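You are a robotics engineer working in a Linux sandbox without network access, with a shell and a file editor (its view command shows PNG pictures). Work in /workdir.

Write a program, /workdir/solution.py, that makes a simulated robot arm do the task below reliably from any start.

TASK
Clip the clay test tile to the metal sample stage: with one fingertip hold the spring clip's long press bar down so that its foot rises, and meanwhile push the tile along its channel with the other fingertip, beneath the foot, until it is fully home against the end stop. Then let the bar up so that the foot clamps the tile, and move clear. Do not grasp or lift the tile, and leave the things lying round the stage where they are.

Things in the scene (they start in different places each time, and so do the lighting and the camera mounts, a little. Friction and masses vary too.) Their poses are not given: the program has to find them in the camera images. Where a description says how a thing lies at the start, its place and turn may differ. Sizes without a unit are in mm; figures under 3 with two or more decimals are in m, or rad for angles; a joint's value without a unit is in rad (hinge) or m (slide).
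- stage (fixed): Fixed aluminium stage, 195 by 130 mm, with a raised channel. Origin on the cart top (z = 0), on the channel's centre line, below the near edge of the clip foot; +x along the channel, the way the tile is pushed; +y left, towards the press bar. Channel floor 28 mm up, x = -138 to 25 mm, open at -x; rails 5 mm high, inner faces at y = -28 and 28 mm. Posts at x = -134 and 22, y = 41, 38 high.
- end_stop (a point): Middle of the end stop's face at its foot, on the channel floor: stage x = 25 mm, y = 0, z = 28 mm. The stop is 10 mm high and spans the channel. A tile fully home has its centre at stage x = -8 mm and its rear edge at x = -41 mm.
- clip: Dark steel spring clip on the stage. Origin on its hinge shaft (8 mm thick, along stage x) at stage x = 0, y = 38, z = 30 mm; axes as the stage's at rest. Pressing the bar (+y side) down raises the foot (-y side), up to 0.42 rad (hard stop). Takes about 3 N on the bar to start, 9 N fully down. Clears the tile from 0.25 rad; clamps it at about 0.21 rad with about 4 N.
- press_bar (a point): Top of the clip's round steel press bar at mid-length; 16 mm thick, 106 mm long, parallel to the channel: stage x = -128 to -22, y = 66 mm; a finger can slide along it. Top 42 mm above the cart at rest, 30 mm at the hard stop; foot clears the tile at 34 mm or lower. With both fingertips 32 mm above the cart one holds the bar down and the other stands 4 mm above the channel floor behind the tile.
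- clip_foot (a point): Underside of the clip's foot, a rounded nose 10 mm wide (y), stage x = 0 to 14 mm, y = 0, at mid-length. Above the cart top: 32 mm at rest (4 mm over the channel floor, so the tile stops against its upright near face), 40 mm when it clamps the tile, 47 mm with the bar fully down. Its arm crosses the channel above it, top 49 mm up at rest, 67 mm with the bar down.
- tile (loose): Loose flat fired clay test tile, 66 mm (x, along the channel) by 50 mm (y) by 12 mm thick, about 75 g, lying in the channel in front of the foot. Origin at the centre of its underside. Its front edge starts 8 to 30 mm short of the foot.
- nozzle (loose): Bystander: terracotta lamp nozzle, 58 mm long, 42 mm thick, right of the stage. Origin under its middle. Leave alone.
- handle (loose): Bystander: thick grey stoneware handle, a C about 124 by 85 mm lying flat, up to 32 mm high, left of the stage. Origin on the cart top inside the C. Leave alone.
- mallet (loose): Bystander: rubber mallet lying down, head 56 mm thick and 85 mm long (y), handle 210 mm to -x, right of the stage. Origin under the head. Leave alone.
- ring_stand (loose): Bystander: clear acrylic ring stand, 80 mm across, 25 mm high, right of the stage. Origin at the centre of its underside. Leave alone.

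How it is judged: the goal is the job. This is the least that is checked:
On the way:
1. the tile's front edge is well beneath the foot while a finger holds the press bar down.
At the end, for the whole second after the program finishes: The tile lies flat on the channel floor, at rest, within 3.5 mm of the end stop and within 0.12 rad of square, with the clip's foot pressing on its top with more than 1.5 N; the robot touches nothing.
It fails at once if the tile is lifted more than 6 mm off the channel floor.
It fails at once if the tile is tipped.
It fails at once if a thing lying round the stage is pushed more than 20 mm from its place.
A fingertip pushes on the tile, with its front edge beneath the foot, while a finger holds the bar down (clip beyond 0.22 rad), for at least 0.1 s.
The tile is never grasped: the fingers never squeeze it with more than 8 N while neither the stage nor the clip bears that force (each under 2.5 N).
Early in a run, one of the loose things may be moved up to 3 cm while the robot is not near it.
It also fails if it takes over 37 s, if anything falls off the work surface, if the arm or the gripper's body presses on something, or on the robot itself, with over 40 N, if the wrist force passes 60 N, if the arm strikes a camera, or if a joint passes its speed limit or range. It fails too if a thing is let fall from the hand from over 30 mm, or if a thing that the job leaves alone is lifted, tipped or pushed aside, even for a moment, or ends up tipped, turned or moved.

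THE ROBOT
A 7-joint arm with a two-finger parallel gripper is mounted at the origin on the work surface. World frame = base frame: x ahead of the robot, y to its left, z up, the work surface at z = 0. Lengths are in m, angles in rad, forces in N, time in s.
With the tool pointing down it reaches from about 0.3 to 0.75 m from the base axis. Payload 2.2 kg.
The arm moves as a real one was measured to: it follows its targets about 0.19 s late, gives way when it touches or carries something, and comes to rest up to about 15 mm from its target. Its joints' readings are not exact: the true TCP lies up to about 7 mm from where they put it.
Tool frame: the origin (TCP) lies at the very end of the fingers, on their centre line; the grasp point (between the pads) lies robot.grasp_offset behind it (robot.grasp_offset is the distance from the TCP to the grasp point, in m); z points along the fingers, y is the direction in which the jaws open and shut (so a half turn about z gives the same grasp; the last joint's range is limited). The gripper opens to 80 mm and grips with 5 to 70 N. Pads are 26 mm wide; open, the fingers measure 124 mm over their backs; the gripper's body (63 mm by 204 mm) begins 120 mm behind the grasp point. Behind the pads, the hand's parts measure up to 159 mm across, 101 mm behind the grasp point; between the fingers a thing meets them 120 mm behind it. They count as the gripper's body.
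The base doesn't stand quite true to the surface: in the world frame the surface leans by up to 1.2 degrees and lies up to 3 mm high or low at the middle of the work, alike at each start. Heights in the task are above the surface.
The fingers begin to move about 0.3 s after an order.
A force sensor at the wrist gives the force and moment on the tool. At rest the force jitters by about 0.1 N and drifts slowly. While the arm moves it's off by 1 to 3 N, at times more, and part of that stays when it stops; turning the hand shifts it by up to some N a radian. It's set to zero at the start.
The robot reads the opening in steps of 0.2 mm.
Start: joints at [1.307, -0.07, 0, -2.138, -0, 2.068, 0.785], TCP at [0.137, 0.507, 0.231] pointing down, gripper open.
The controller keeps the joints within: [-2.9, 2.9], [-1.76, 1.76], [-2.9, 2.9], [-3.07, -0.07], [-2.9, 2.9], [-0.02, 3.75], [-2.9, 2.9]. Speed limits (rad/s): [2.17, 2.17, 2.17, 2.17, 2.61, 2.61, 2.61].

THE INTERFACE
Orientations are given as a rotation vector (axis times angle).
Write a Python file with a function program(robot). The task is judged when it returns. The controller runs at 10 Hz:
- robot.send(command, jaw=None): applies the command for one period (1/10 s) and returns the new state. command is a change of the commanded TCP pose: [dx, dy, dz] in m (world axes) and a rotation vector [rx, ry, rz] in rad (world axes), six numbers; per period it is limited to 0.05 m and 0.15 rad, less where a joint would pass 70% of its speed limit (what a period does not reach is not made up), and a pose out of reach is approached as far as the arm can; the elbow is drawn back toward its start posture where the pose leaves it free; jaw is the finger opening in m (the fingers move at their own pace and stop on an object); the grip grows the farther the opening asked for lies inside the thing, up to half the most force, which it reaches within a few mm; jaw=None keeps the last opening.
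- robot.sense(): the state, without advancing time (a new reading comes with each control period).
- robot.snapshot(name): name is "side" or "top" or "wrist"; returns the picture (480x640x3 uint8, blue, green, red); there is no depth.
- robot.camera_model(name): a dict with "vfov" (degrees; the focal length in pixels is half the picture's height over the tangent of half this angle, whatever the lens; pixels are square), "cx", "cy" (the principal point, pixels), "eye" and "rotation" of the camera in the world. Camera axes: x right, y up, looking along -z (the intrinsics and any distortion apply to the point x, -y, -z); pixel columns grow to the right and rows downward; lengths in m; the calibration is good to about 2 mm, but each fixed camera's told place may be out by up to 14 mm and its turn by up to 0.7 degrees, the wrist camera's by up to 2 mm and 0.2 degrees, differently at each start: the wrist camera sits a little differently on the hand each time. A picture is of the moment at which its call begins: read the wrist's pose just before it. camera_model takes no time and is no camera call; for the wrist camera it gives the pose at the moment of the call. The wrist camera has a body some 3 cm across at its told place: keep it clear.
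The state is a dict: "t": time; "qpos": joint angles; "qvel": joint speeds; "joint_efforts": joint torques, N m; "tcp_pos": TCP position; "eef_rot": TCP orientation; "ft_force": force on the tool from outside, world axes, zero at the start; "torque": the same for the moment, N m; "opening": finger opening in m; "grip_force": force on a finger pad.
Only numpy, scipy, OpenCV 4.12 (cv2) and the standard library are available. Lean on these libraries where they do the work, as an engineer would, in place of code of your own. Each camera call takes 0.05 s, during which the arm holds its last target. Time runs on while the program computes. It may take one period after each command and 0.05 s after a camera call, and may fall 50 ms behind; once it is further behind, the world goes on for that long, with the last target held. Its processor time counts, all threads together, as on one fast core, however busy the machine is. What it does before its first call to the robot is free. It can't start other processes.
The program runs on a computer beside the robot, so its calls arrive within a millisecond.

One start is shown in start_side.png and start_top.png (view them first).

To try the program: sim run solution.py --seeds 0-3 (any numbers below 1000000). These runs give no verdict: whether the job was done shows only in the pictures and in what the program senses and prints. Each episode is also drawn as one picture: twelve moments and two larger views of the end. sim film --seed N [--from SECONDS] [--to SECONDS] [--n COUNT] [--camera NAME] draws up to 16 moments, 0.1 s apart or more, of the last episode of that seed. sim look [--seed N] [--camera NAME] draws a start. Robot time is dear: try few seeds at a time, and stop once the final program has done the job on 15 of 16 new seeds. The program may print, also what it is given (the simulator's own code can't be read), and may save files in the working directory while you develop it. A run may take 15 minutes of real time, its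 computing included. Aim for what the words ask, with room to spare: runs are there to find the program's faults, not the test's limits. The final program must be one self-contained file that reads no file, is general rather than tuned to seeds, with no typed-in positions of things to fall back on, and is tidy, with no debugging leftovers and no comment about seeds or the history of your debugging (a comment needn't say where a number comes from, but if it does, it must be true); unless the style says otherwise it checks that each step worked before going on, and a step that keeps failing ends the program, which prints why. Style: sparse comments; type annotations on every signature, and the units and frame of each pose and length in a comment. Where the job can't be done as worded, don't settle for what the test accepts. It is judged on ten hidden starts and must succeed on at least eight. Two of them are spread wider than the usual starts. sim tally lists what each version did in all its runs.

View /workdir/start_side.png

View /workdir/start_top.png

```bash
cd /workdir; ls -la; sim --help; sim run --help; sim look --help; sim film --help; nproc; python3 -V
```

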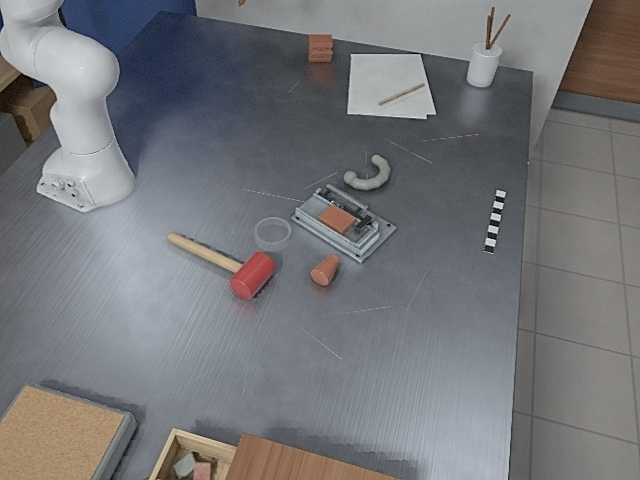

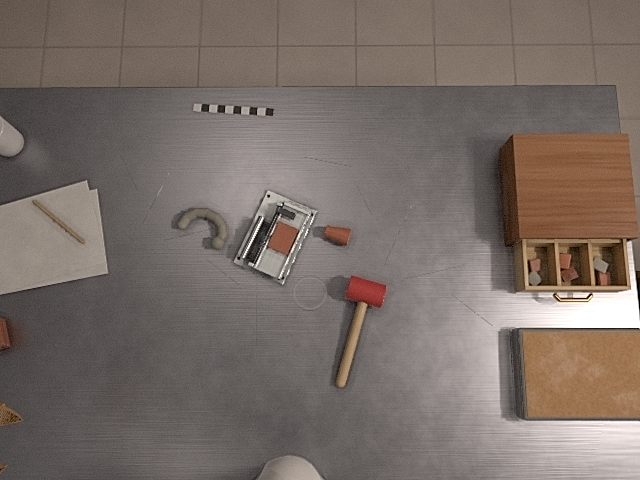

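```text
total 844
drwxr-xr-x  3 agent agent   4096 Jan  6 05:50 .
drwxr-xr-x 23 root  root    4096 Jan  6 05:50 ..
drwxr-xr-x  2 agent agent   4096 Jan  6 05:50 pics
-rw-r--r--  1 agent agent 418895 Jan  1  1970 start_side.png
-rw-r--r--  1 agent agent 427033 Jan  1  1970 start_top.png
usage: sim [-h] {run,look,film,tally} ...

positional arguments:
  {run,look,film,tally}

options:
  -h, --help            show this help message and exit
usage: sim run [-h] [--seeds SEEDS] [--film] program

positional arguments:
  program

options:
  -h, --help     show this help message and exit
  --seeds SEEDS
  --film
usage: sim look [-h] [--seed SEED] [--camera CAMERA]

options:
  -h, --help       show this help message and exit
  --seed SEED
  --camera CAMERA
usage: sim film [-h] [--seed SEED] [--from START] [--to STOP] [--n N]
                [--camera CAMERA]

options:
  -h, --help       show this help message and exit
  --seed SEED
  --from START
  --to STOP
  --n N
  --camera CAMERA
4
Python 3.13.15
```

```bash
cd /workdir; for s in 1 2 3 4 5 6; do sim look --seed $s --camera top; done; sim look --seed 1 --camera wrist; ls pics; sim tally; python3 -c "import cv2,scipy;print(cv2.__version__,scipy.__version__)"; python3 -c "import matplotlib"
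```

```text
picture: /workdir/pics/look_1.png
picture: /workdir/pics/look_2.png
picture: /workdir/pics/look_3.png
picture: /workdir/pics/look_4.png
picture: /workdir/pics/look_5.png
picture: /workdir/pics/look_6.png
picture: /workdir/pics/look_7.png
look_1.png
look_2.png
look_3.png
look_4.png
look_5.png
look_6.png
look_7.png
no runs yet
4.12.0 1.16.1
Traceback (most recent call last):
  File "<string>", line 1, in <module>
    import matplotlib
ModuleNotFoundError: No module named 'matplotlib'
```

```bash
cd /workdir; python3 -c "
import cv2,numpy as np
I=[cv2.imread(f'pics/look_{i}.png') for i in range(1,7)]
print(I[0].shape)
cv2.imwrite('m.png',np.vstack([np.hstack(I[:3]),np.hstack(I[3:])]))"
```

View /workdir/m.png

View /workdir/pics/look_7.png

```text
(480, 640, 3)
```

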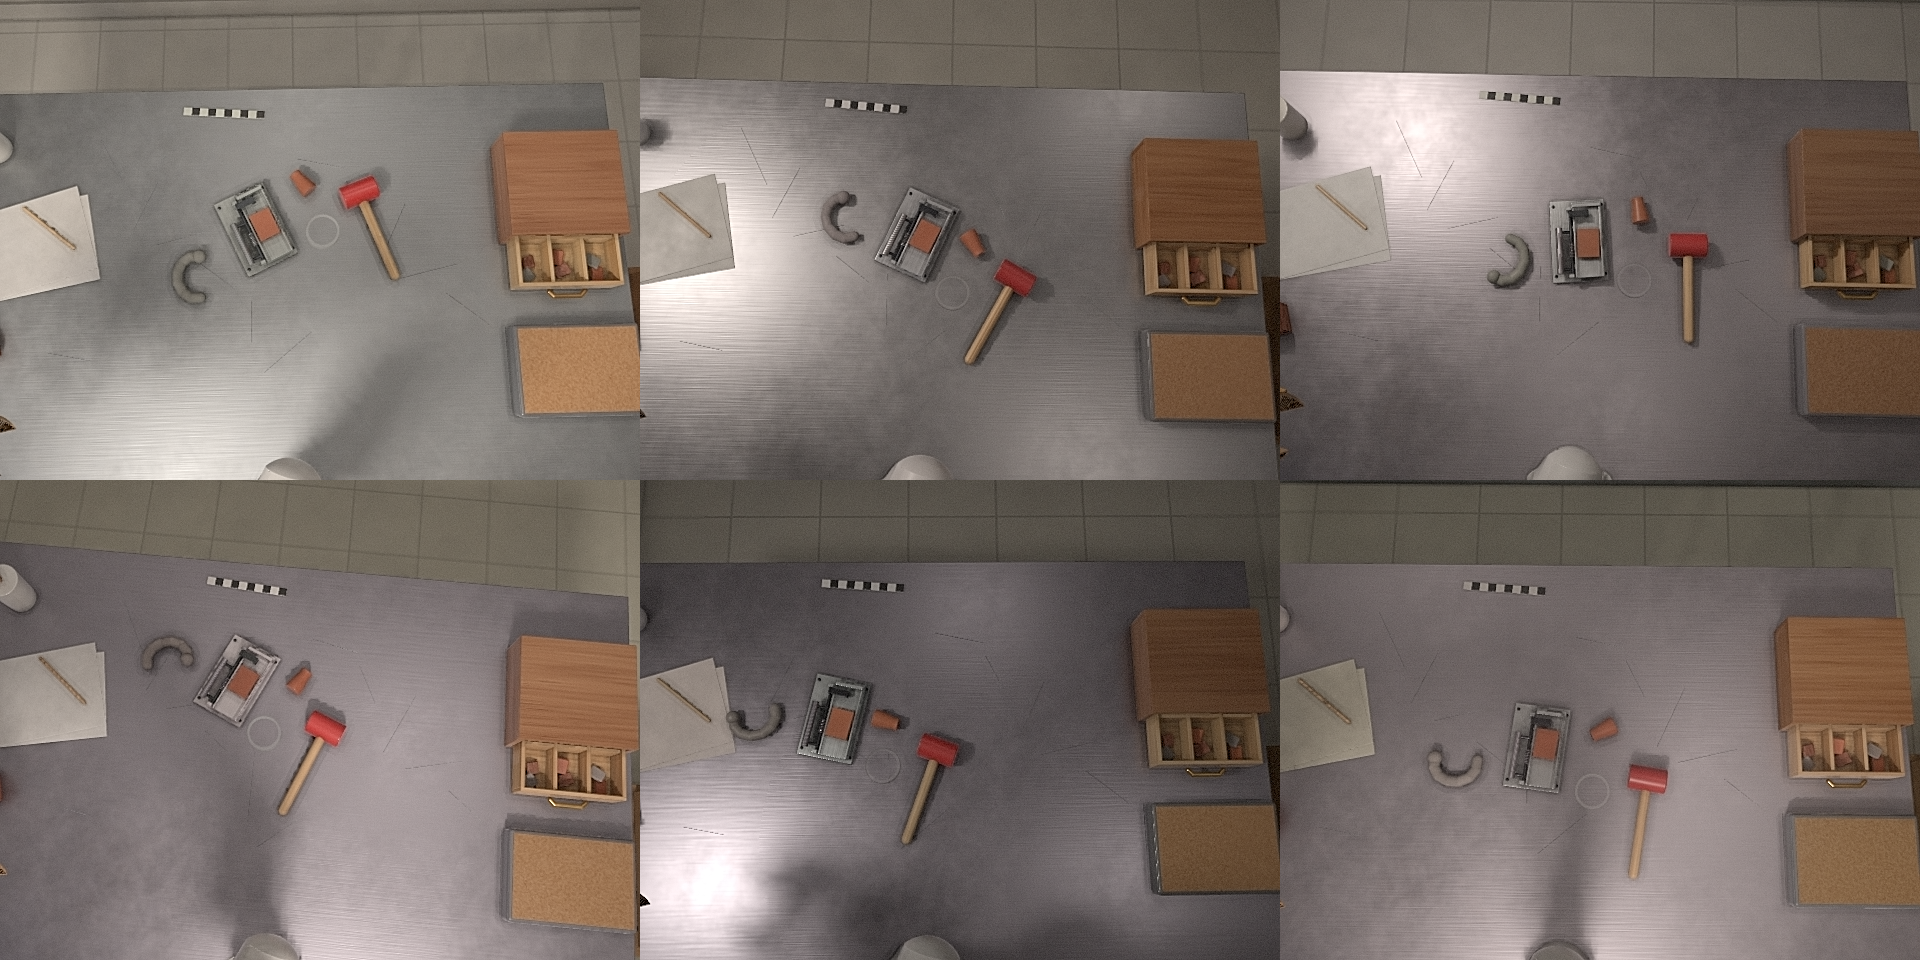

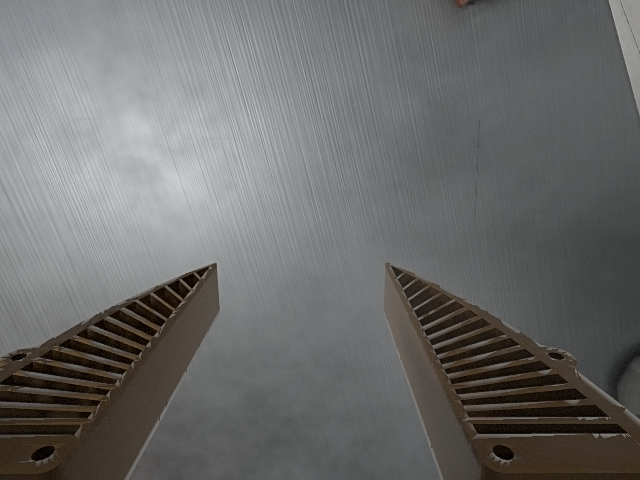

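```bash
cd /workdir; mkdir -p d; cat > probe.py <<'E'
import numpy as np, cv2, pickle, time
from scipy.spatial.transform import Rotation as R
def ray(cam,uv,z):
    f=240/np.tan(np.radians(cam['vfov'])/2)
    Rm=np.array(cam['rotation']); Rm=R.from_rotvec(Rm).as_matrix() if Rm.size==3 else Rm.reshape(3,3)
    d=Rm@np.array([(uv[0]-cam['cx'])/f,-(uv[1]-cam['cy'])/f,-1]); e=np.array(cam['eye'])
    return e+d*(z-e[2])/d[2]
def program(robot):
    s=robot.sense(); print(s, robot.grasp_offset)
    D={}
    for n in ['top','side','wrist']:
        c=robot.camera_model(n); print(n,c); D[n]=(c,robot.snapshot(n),robot.sense())
    c,im,_=D['top']
    hsv=cv2.cvtColor(cv2.GaussianBlur(im,(3,3),0),cv2.COLOR_BGR2HSV)
    m=((hsv[...,0]>3)&(hsv[...,0]<14)&(hsv[...,1]>100)).astype(np.uint8); m[:,420:]=0; m[:,:120]=0
    n,l,st,ce=cv2.connectedComponentsWithStats(m); k=1+np.argmax(st[1:,4]); print(st[k])
    p=ray(c,ce[k],0.04); print(p)
    cp=np.array(s['tcp_pos']); cr=R.from_rotvec(s['eef_rot'])
    def go(P,Rr,T,hold,jaw=None):
        nonlocal cp,cr
        p0,r0=cp.copy(),cr; rv=(Rr*r0.inv()).as_rotvec(); N=int(T*10)
        for i in range(N+hold):
            u=min(1,(i+1)/N); u=u*u*(3-2*u)
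            p=p0+(P-p0)*u; r=R.from_rotvec(rv*u)*r0
            s=robot.send(np.r_[p-cp,(r*cr.inv()).as_rotvec()],jaw); cp,cr=p,r
            print(round(s['t'],2),np.round((np.array(s['tcp_pos'])-cp)*1000,1),np.round((R.from_rotvec(s['eef_rot'])*cr.inv()).as_rotvec(),3),np.round(s['ft_force'],1),s['opening'])
        print(np.round(s['qpos'],2))
    r0=R.from_rotvec([0,0,-1.307])*cr
    for i,(dp,T) in enumerate([([0,0,.16],3),([-.04,0,.10],1),([-.05,.03,.05],1)]):
        go(p+dp,r0,T,12)
        s=robot.sense(); D[i]=(robot.camera_model('wrist'),robot.snapshot('wrist'),s); cv2.imwrite(f'd/w{i}.png',D[i][1])
        D['side%d'%i]=robot.snapshot('side')
    pickle.dump(D,open('d/probe.pkl','wb'))
E
sim run probe.py --seeds 3
```

```text
seed 3: ran (10.35 s)
  peaks (forces smoothed over 0.04 s; joint_speed as a share of its limit): {'wrist_N': 0.75, 'joint_speed': 0.24}
  printed:
    {'t': 0.0, 'qpos': array([ 1.30699632e+00, -7.07438819e-02, -2.95038178e-05, -2.13714240e+00,
            3.69664063e-06,  2.06806985e+00,  7.85001348e-01]), 'qvel': array([ 3.81386114e-05,  5.57271789e-04, -3.28698246e-04, -9.75102851e-04,
           -3.76617450e-04, -2.73686923e-04,  1.64685919e-04]), 'joint_efforts': array([-3.36312662e-01, -2.76463214e+01, -4.31695662e-01,  2.24302785e+01,
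            5.51332765e-01,  2.32801195e+00, -7.96850074e-03]), 'tcp_pos': array([0.13704139, 0.50732772, 0.2318468 ]), 'eef_rot': array([-2.49352527e+00, -1.90932499e+00, -2.07865514e-03]), 'ft_force': array([0., 0., 0.]), 'torque': array([-0.00419059, -0.00582567, -0.00890847]), 'grip_force': 0.0, 'opening': 0.080496} 0.0189
    top {'vfov': 46.34546231078839, 'cx': 317.7242377527163, 'cy': 249.2808894669419, 'eye': array([ 0.31321995, -0.07406909,  1.30284739]), 'rotation': array([ 0.12625546, -0.11302859, -1.54463724])}
    side {'vfov': 45.596140695834734, 'cx': 311.1863770979435, 'cy': 239.6253305302714, 'eye': array([ 0.72574198, -0.79854479,  0.8790908 ]), 'rotation': array([0.73357421, 0.10650615, 0.26566738])}
    wrist {'vfov': 60.971713192795306, 'cx': 320.45410281583287, 'cy': 233.4456491507336, 'eye': array([0.16343846, 0.57532496, 0.41629445]), 'rotation': array([-0.2475598 ,  0.03309485, -0.26164268])}
    [297 229  23  30 638]
    [ 0.52024048 -0.03873925  0.04      ]
    0.25 [-1.2  1.8  0.1] [-0.    -0.     0.004] [-0.1  0.  -0. ] 0.080496
    0.35 [-4.5  6.9  0.4] [0.    0.    0.016] [-0.4  0.1 -0.2] 0.080496
    0.45 [-8.3 14.6  0.9] [-0.     0.     0.032] [-0.7 -0.  -0.2] 0.080496
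    0.55 [-11.5  23.3   0.5] [-0.002  0.001  0.049] [-0.4  0.9  0.8] 0.080496
    0.65 [-13.9  30.6  -0.5] [-0.006  0.004  0.065] [0.  1.  0.3] 0.080496
    0.75 [-16.   36.4  -1.2] [-0.011  0.007  0.077] [-0.3  0.6  0.3] 0.080496
    0.85 [-18.2  41.   -1.1] [-0.014  0.011  0.088] [ 0.   3.4 -1. ] 0.080496
    0.95 [-20.5  44.7  -0.4] [-0.016  0.016  0.096] [-0.1  0.6 -0.6] 0.080496
    1.05 [-22.2  47.5   0.5] [-0.017  0.019  0.104] [-0.5  1.2 -2.1] 0.080496
    1.15 [-23.6  49.5   1.2] [-0.019  0.021  0.111] [-0.7  0.8 -0.5] 0.080496
    1.25 [-24.6  50.8   1.8] [-0.02   0.022  0.117] [-0.6 -0.5  1. ] 0.080496
    1.35 [-25.6  51.6   2.2] [-0.02   0.024  0.121] [-0.6 -0.9  2. ] 0.080496
    1.45 [-26.4  51.9   2.5] [-0.02   0.025  0.125] [ 2.1 -0.7  0.5] 0.080496
    1.55 [-27.1  51.9   2.8] [-0.018  0.026  0.128] [ 0.6 -2.3 -0.7] 0.080496
    1.65 [-27.8  51.5   3. ] [-0.016  0.026  0.129] [-1.5 -0.1  1. ] 0.080496
    1.75 [-28.4  50.9   3.2] [-0.013  0.026  0.127] [ 1.2 -1.4  1.2] 0.080496
    1.85 [-29.1  50.    3.4] [-0.011  0.025  0.123] [-0.3 -2.7  0.3] 0.080496
    1.95 [-29.6  49.    3.7] [-0.008  0.023  0.117] [ 1.4 -2.9 -0.4] 0.080496
    2.05 [-31.1  47.8   4.4] [-0.002  0.019  0.109] [-1.7  0.1  0. ] 0.080496
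    2.15 [-33.7  46.2   4.4] [0.005 0.015 0.103] [-1.1 -0.2  0.8] 0.080496
    2.25 [-35.8  44.4   4.2] [0.011 0.011 0.097] [ 1.  -0.2  0.7] 0.080496
    2.35 [-36.   41.9   4.6] [0.012 0.007 0.092] [ 0.8  0.8 -0.2] 0.080496
    2.45 [-34.7  38.2   5. ] [0.008 0.003 0.087] [-0.9 -1.5  1.1] 0.080496
    2.55 [-32.6  33.3   5.2] [-0.    -0.     0.082] [-1.3 -1.3  0.5] 0.080496
    2.65 [-30.4  28.9   5.1] [-0.006 -0.001  0.075] [ 1.7  0.3 -2.1] 0.080496
    2.75 [-27.8  24.9   4.8] [-0.008  0.001  0.065] [ 1.2 -0.9  0.1] 0.080496
    2.85 [-24.6  20.5   4.2] [-0.009  0.002  0.054] [ 1.3 -1.2 -0.1] 0.080496
    2.95 [-20.8  15.6   3.5] [-0.011  0.004  0.042] [-0.4 -1.4 -0.8] 0.080496
    3.05 [-16.2   9.8   2.6] [-0.012  0.005  0.028] [-0.2 -1.7 -0.3] 0.080496
    3.15 [-11.1   2.9   1.5] [-0.013  0.005  0.013] [-0.4 -0.5 -0.3] 0.080496
    3.25 [-6.8 -2.3  0.5] [-0.015  0.006  0.001] [ 0.5 -1.5 -0.6] 0.080496
    3.35 [-4.4 -4.1 -0.2] [-0.016  0.007 -0.004] [ 0.  -1.  -0.5] 0.080496
    3.45 [-3.4 -3.7 -0.6] [-0.017  0.007 -0.005] [-0.3 -0.5 -0.2] 0.080496
    3.55 [-3.1 -3.  -0.6] [-0.017  0.007 -0.004] [-0.2 -0.2  0. ] 0.080496
    3.65 [-3.  -2.6 -0.4] [-0.017  0.007 -0.004] [-0.  -0.6 -0.2] 0.080496
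    3.75 [-3.  -2.6 -0.3] [-0.017  0.007 -0.005] [-0.2 -0.3 -0.3] 0.080496
    3.85 [-2.9 -2.8 -0.1] [-0.017  0.006 -0.006] [-0.2 -0.6 -0.2] 0.080496
    3.95 [-2.9 -2.9 -0. ] [-0.017  0.006 -0.006] [ 0.  -0.4 -0.2] 0.080496
    4.05 [-2.9 -2.9  0.1] [-0.017  0.006 -0.006] [-0.2 -0.4 -0.1] 0.080496
    4.15 [-2.9 -2.9  0.1] [-0.018  0.006 -0.006] [-0.  -0.4 -0.2] 0.080496
    4.25 [-2.9 -2.9  0.1] [-0.018  0.006 -0.006] [-0.1 -0.2 -0.3] 0.080496
    4.35 [-2.9 -2.9  0.1] [-0.018  0.006 -0.006] [-0.3 -0.4 -0.3] 0.080496
    [ 0.23 -0.06 -0.3  -2.2  -0.04  2.14  0.75]
    4.55 [-1.8 -3.   1.7] [-0.018  0.006 -0.006] [-0.2 -0.3 -0.1] 0.080496
    4.65 [ 1.2 -3.1  6.1] [-0.018  0.007 -0.006] [-0.1 -0.3  0.1] 0.080496
    4.75 [ 5.3 -3.3 11.9] [-0.019  0.008 -0.006] [ 0.3 -0.3  0.2] 0.080496
    4.85 [ 9.3 -3.5 16.8] [-0.019  0.011 -0.006] [ 0.1  0.3 -0.6] 0.080496
    4.95 [12.4 -3.6 19.2] [-0.019  0.012 -0.006] [-0.8 -0.1  0. ] 0.080496
    5.05 [14.  -3.7 19. ] [-0.019  0.013 -0.007] [ 0.4 -1.1 -0.5] 0.080496
    5.15 [14.2 -3.7 17. ] [-0.019  0.015 -0.007] [ 0.4 -0.5  0.2] 0.080496
    5.25 [13.1 -3.7 13.7] [-0.018  0.017 -0.007] [ 0.5 -2.   0.1] 0.080496
    5.35 [11.  -3.7  9.4] [-0.018  0.019 -0.007] [ 0.6 -0.3 -0. ] 0.080496
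    5.45 [ 7.7 -3.6  4.1] [-0.018  0.02  -0.007] [ 0.3 -0.6 -0. ] 0.080496
    5.55 [ 4.7 -3.6 -0.5] [-0.018  0.022 -0.007] [ 0.4 -0.8 -1.1] 0.080496
    5.65 [ 3.3 -3.6 -2.4] [-0.018  0.023 -0.007] [ 0.1 -0.4 -0.2] 0.080496
    5.75 [ 3.2 -3.7 -2.6] [-0.018  0.022 -0.007] [ 0.2 -0.4  0.1] 0.080496
    5.85 [ 3.3 -3.8 -2.6] [-0.019  0.022 -0.006] [ 0.2 -0.4 -0.2] 0.080496
    5.95 [ 3.3 -3.8 -2.5] [-0.019  0.022 -0.006] [ 0.2 -0.5 -0.1] 0.080496
    6.05 [ 3.3 -3.9 -2.5] [-0.019  0.022 -0.006] [ 0.1 -0.5 -0. ] 0.080496
    6.15 [ 3.3 -4.  -2.5] [-0.019  0.022 -0.006] [ 0.1 -0.4 -0.2] 0.080496
    6.25 [ 3.4 -4.  -2.4] [-0.02   0.022 -0.006] [ 0.  -0.5 -0.1] 0.080496
    6.35 [ 3.4 -4.  -2.4] [-0.019  0.022 -0.006] [ 0.1 -0.3 -0.2] 0.080496
    6.45 [ 3.4 -4.  -2.4] [-0.019  0.022 -0.006] [ 0.  -0.5 -0.1] 0.080496
    6.55 [ 3.4 -4.  -2.4] [-0.019  0.022 -0.006] [ 0.1 -0.4 -0.2] 0.080496
    6.65 [ 3.4 -3.9 -2.4] [-0.019  0.022 -0.006] [ 0.1 -0.3 -0.1] 0.080496
    [ 0.06 -0.05 -0.14 -2.37 -0.04  2.3   0.74]
    6.85 [ 3.7 -4.8 -0.9] [-0.019  0.022 -0.006] [ 0.  -0.4 -0.1] 0.080496
    6.95 [ 4.5 -6.8  2.8] [-0.019  0.021 -0.006] [ 0.  -0.4 -0.1] 0.080496
    7.05 [ 5.5 -9.   7.4] [-0.018  0.019 -0.004] [ 0.5 -0.7  0.2] 0.080496
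    7.15 [  6.  -10.5  11.4] [-0.017  0.017 -0.001] [ 1.  -0.6 -0.9] 0.080496
    7.25 [  5.7 -11.3  14.6] [-0.015  0.015  0.004] [ 0.3 -0.5 -0.1] 0.080496
    7.35 [  5.  -11.3  16.3] [-0.014  0.013  0.01 ] [-0.4 -0.5  0.2] 0.080496
    7.45 [  4.3 -10.8  16.2] [-0.012  0.012  0.016] [-0.1 -0.2  0.1] 0.080496
    7.55 [  3.5 -10.   14.4] [-0.012  0.012  0.019] [ 0.3 -0.8 -0.9] 0.080496
    7.65 [ 2.7 -8.5 11.2] [-0.012  0.012  0.02 ] [-0.5 -0.8 -0.2] 0.080496
    7.75 [ 1.7 -6.3  6.9] [-0.012  0.013  0.02 ] [-0.4 -0.4 -0.6] 0.080496
    7.85 [ 0.9 -4.3  3.1] [-0.012  0.015  0.02 ] [-0.3 -1.2 -0.3] 0.080496
    7.95 [ 0.6 -3.4  1.5] [-0.012  0.016  0.02 ] [-0.2 -0.4 -0.2] 0.080496
    8.05 [ 0.7 -3.2  1.3] [-0.012  0.016  0.02 ] [ 0.1 -0.6 -0. ] 0.080496
    8.15 [ 0.7 -3.3  1.3] [-0.012  0.015  0.02 ] [-0.  -0.6 -0.2] 0.080496
    8.25 [ 0.7 -3.5  1.3] [-0.012  0.015  0.02 ] [-0.1 -0.5 -0.3] 0.080496
    8.35 [ 0.7 -3.6  1.3] [-0.012  0.015  0.019] [ 0.1 -0.6 -0.2] 0.080496
    8.45 [ 0.7 -3.6  1.3] [-0.012  0.015  0.019] [ 0.  -0.6 -0.3] 0.080496
    8.55 [ 0.7 -3.6  1.3] [-0.012  0.015  0.019] [-0.  -0.7 -0.3] 0.080496
    8.65 [ 0.7 -3.5  1.3] [-0.012  0.015  0.019] [ 0.  -0.6 -0.2] 0.080496
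    8.75 [ 0.8 -3.5  1.3] [-0.012  0.015  0.019] [ 0.1 -0.6 -0.3] 0.080496
    8.85 [ 0.8 -3.5  1.3] [-0.012  0.015  0.019] [ 0.  -0.7 -0.3] 0.080496
    8.95 [ 0.8 -3.5  1.3] [-0.012  0.015  0.019] [-0.1 -0.6 -0.2] 0.080496
    [ 0.03 -0.01 -0.05 -2.46 -0.02  2.44  0.76]
seed 3 drawn, picture: /workdir/pics/film_1_3.png
1 run
```

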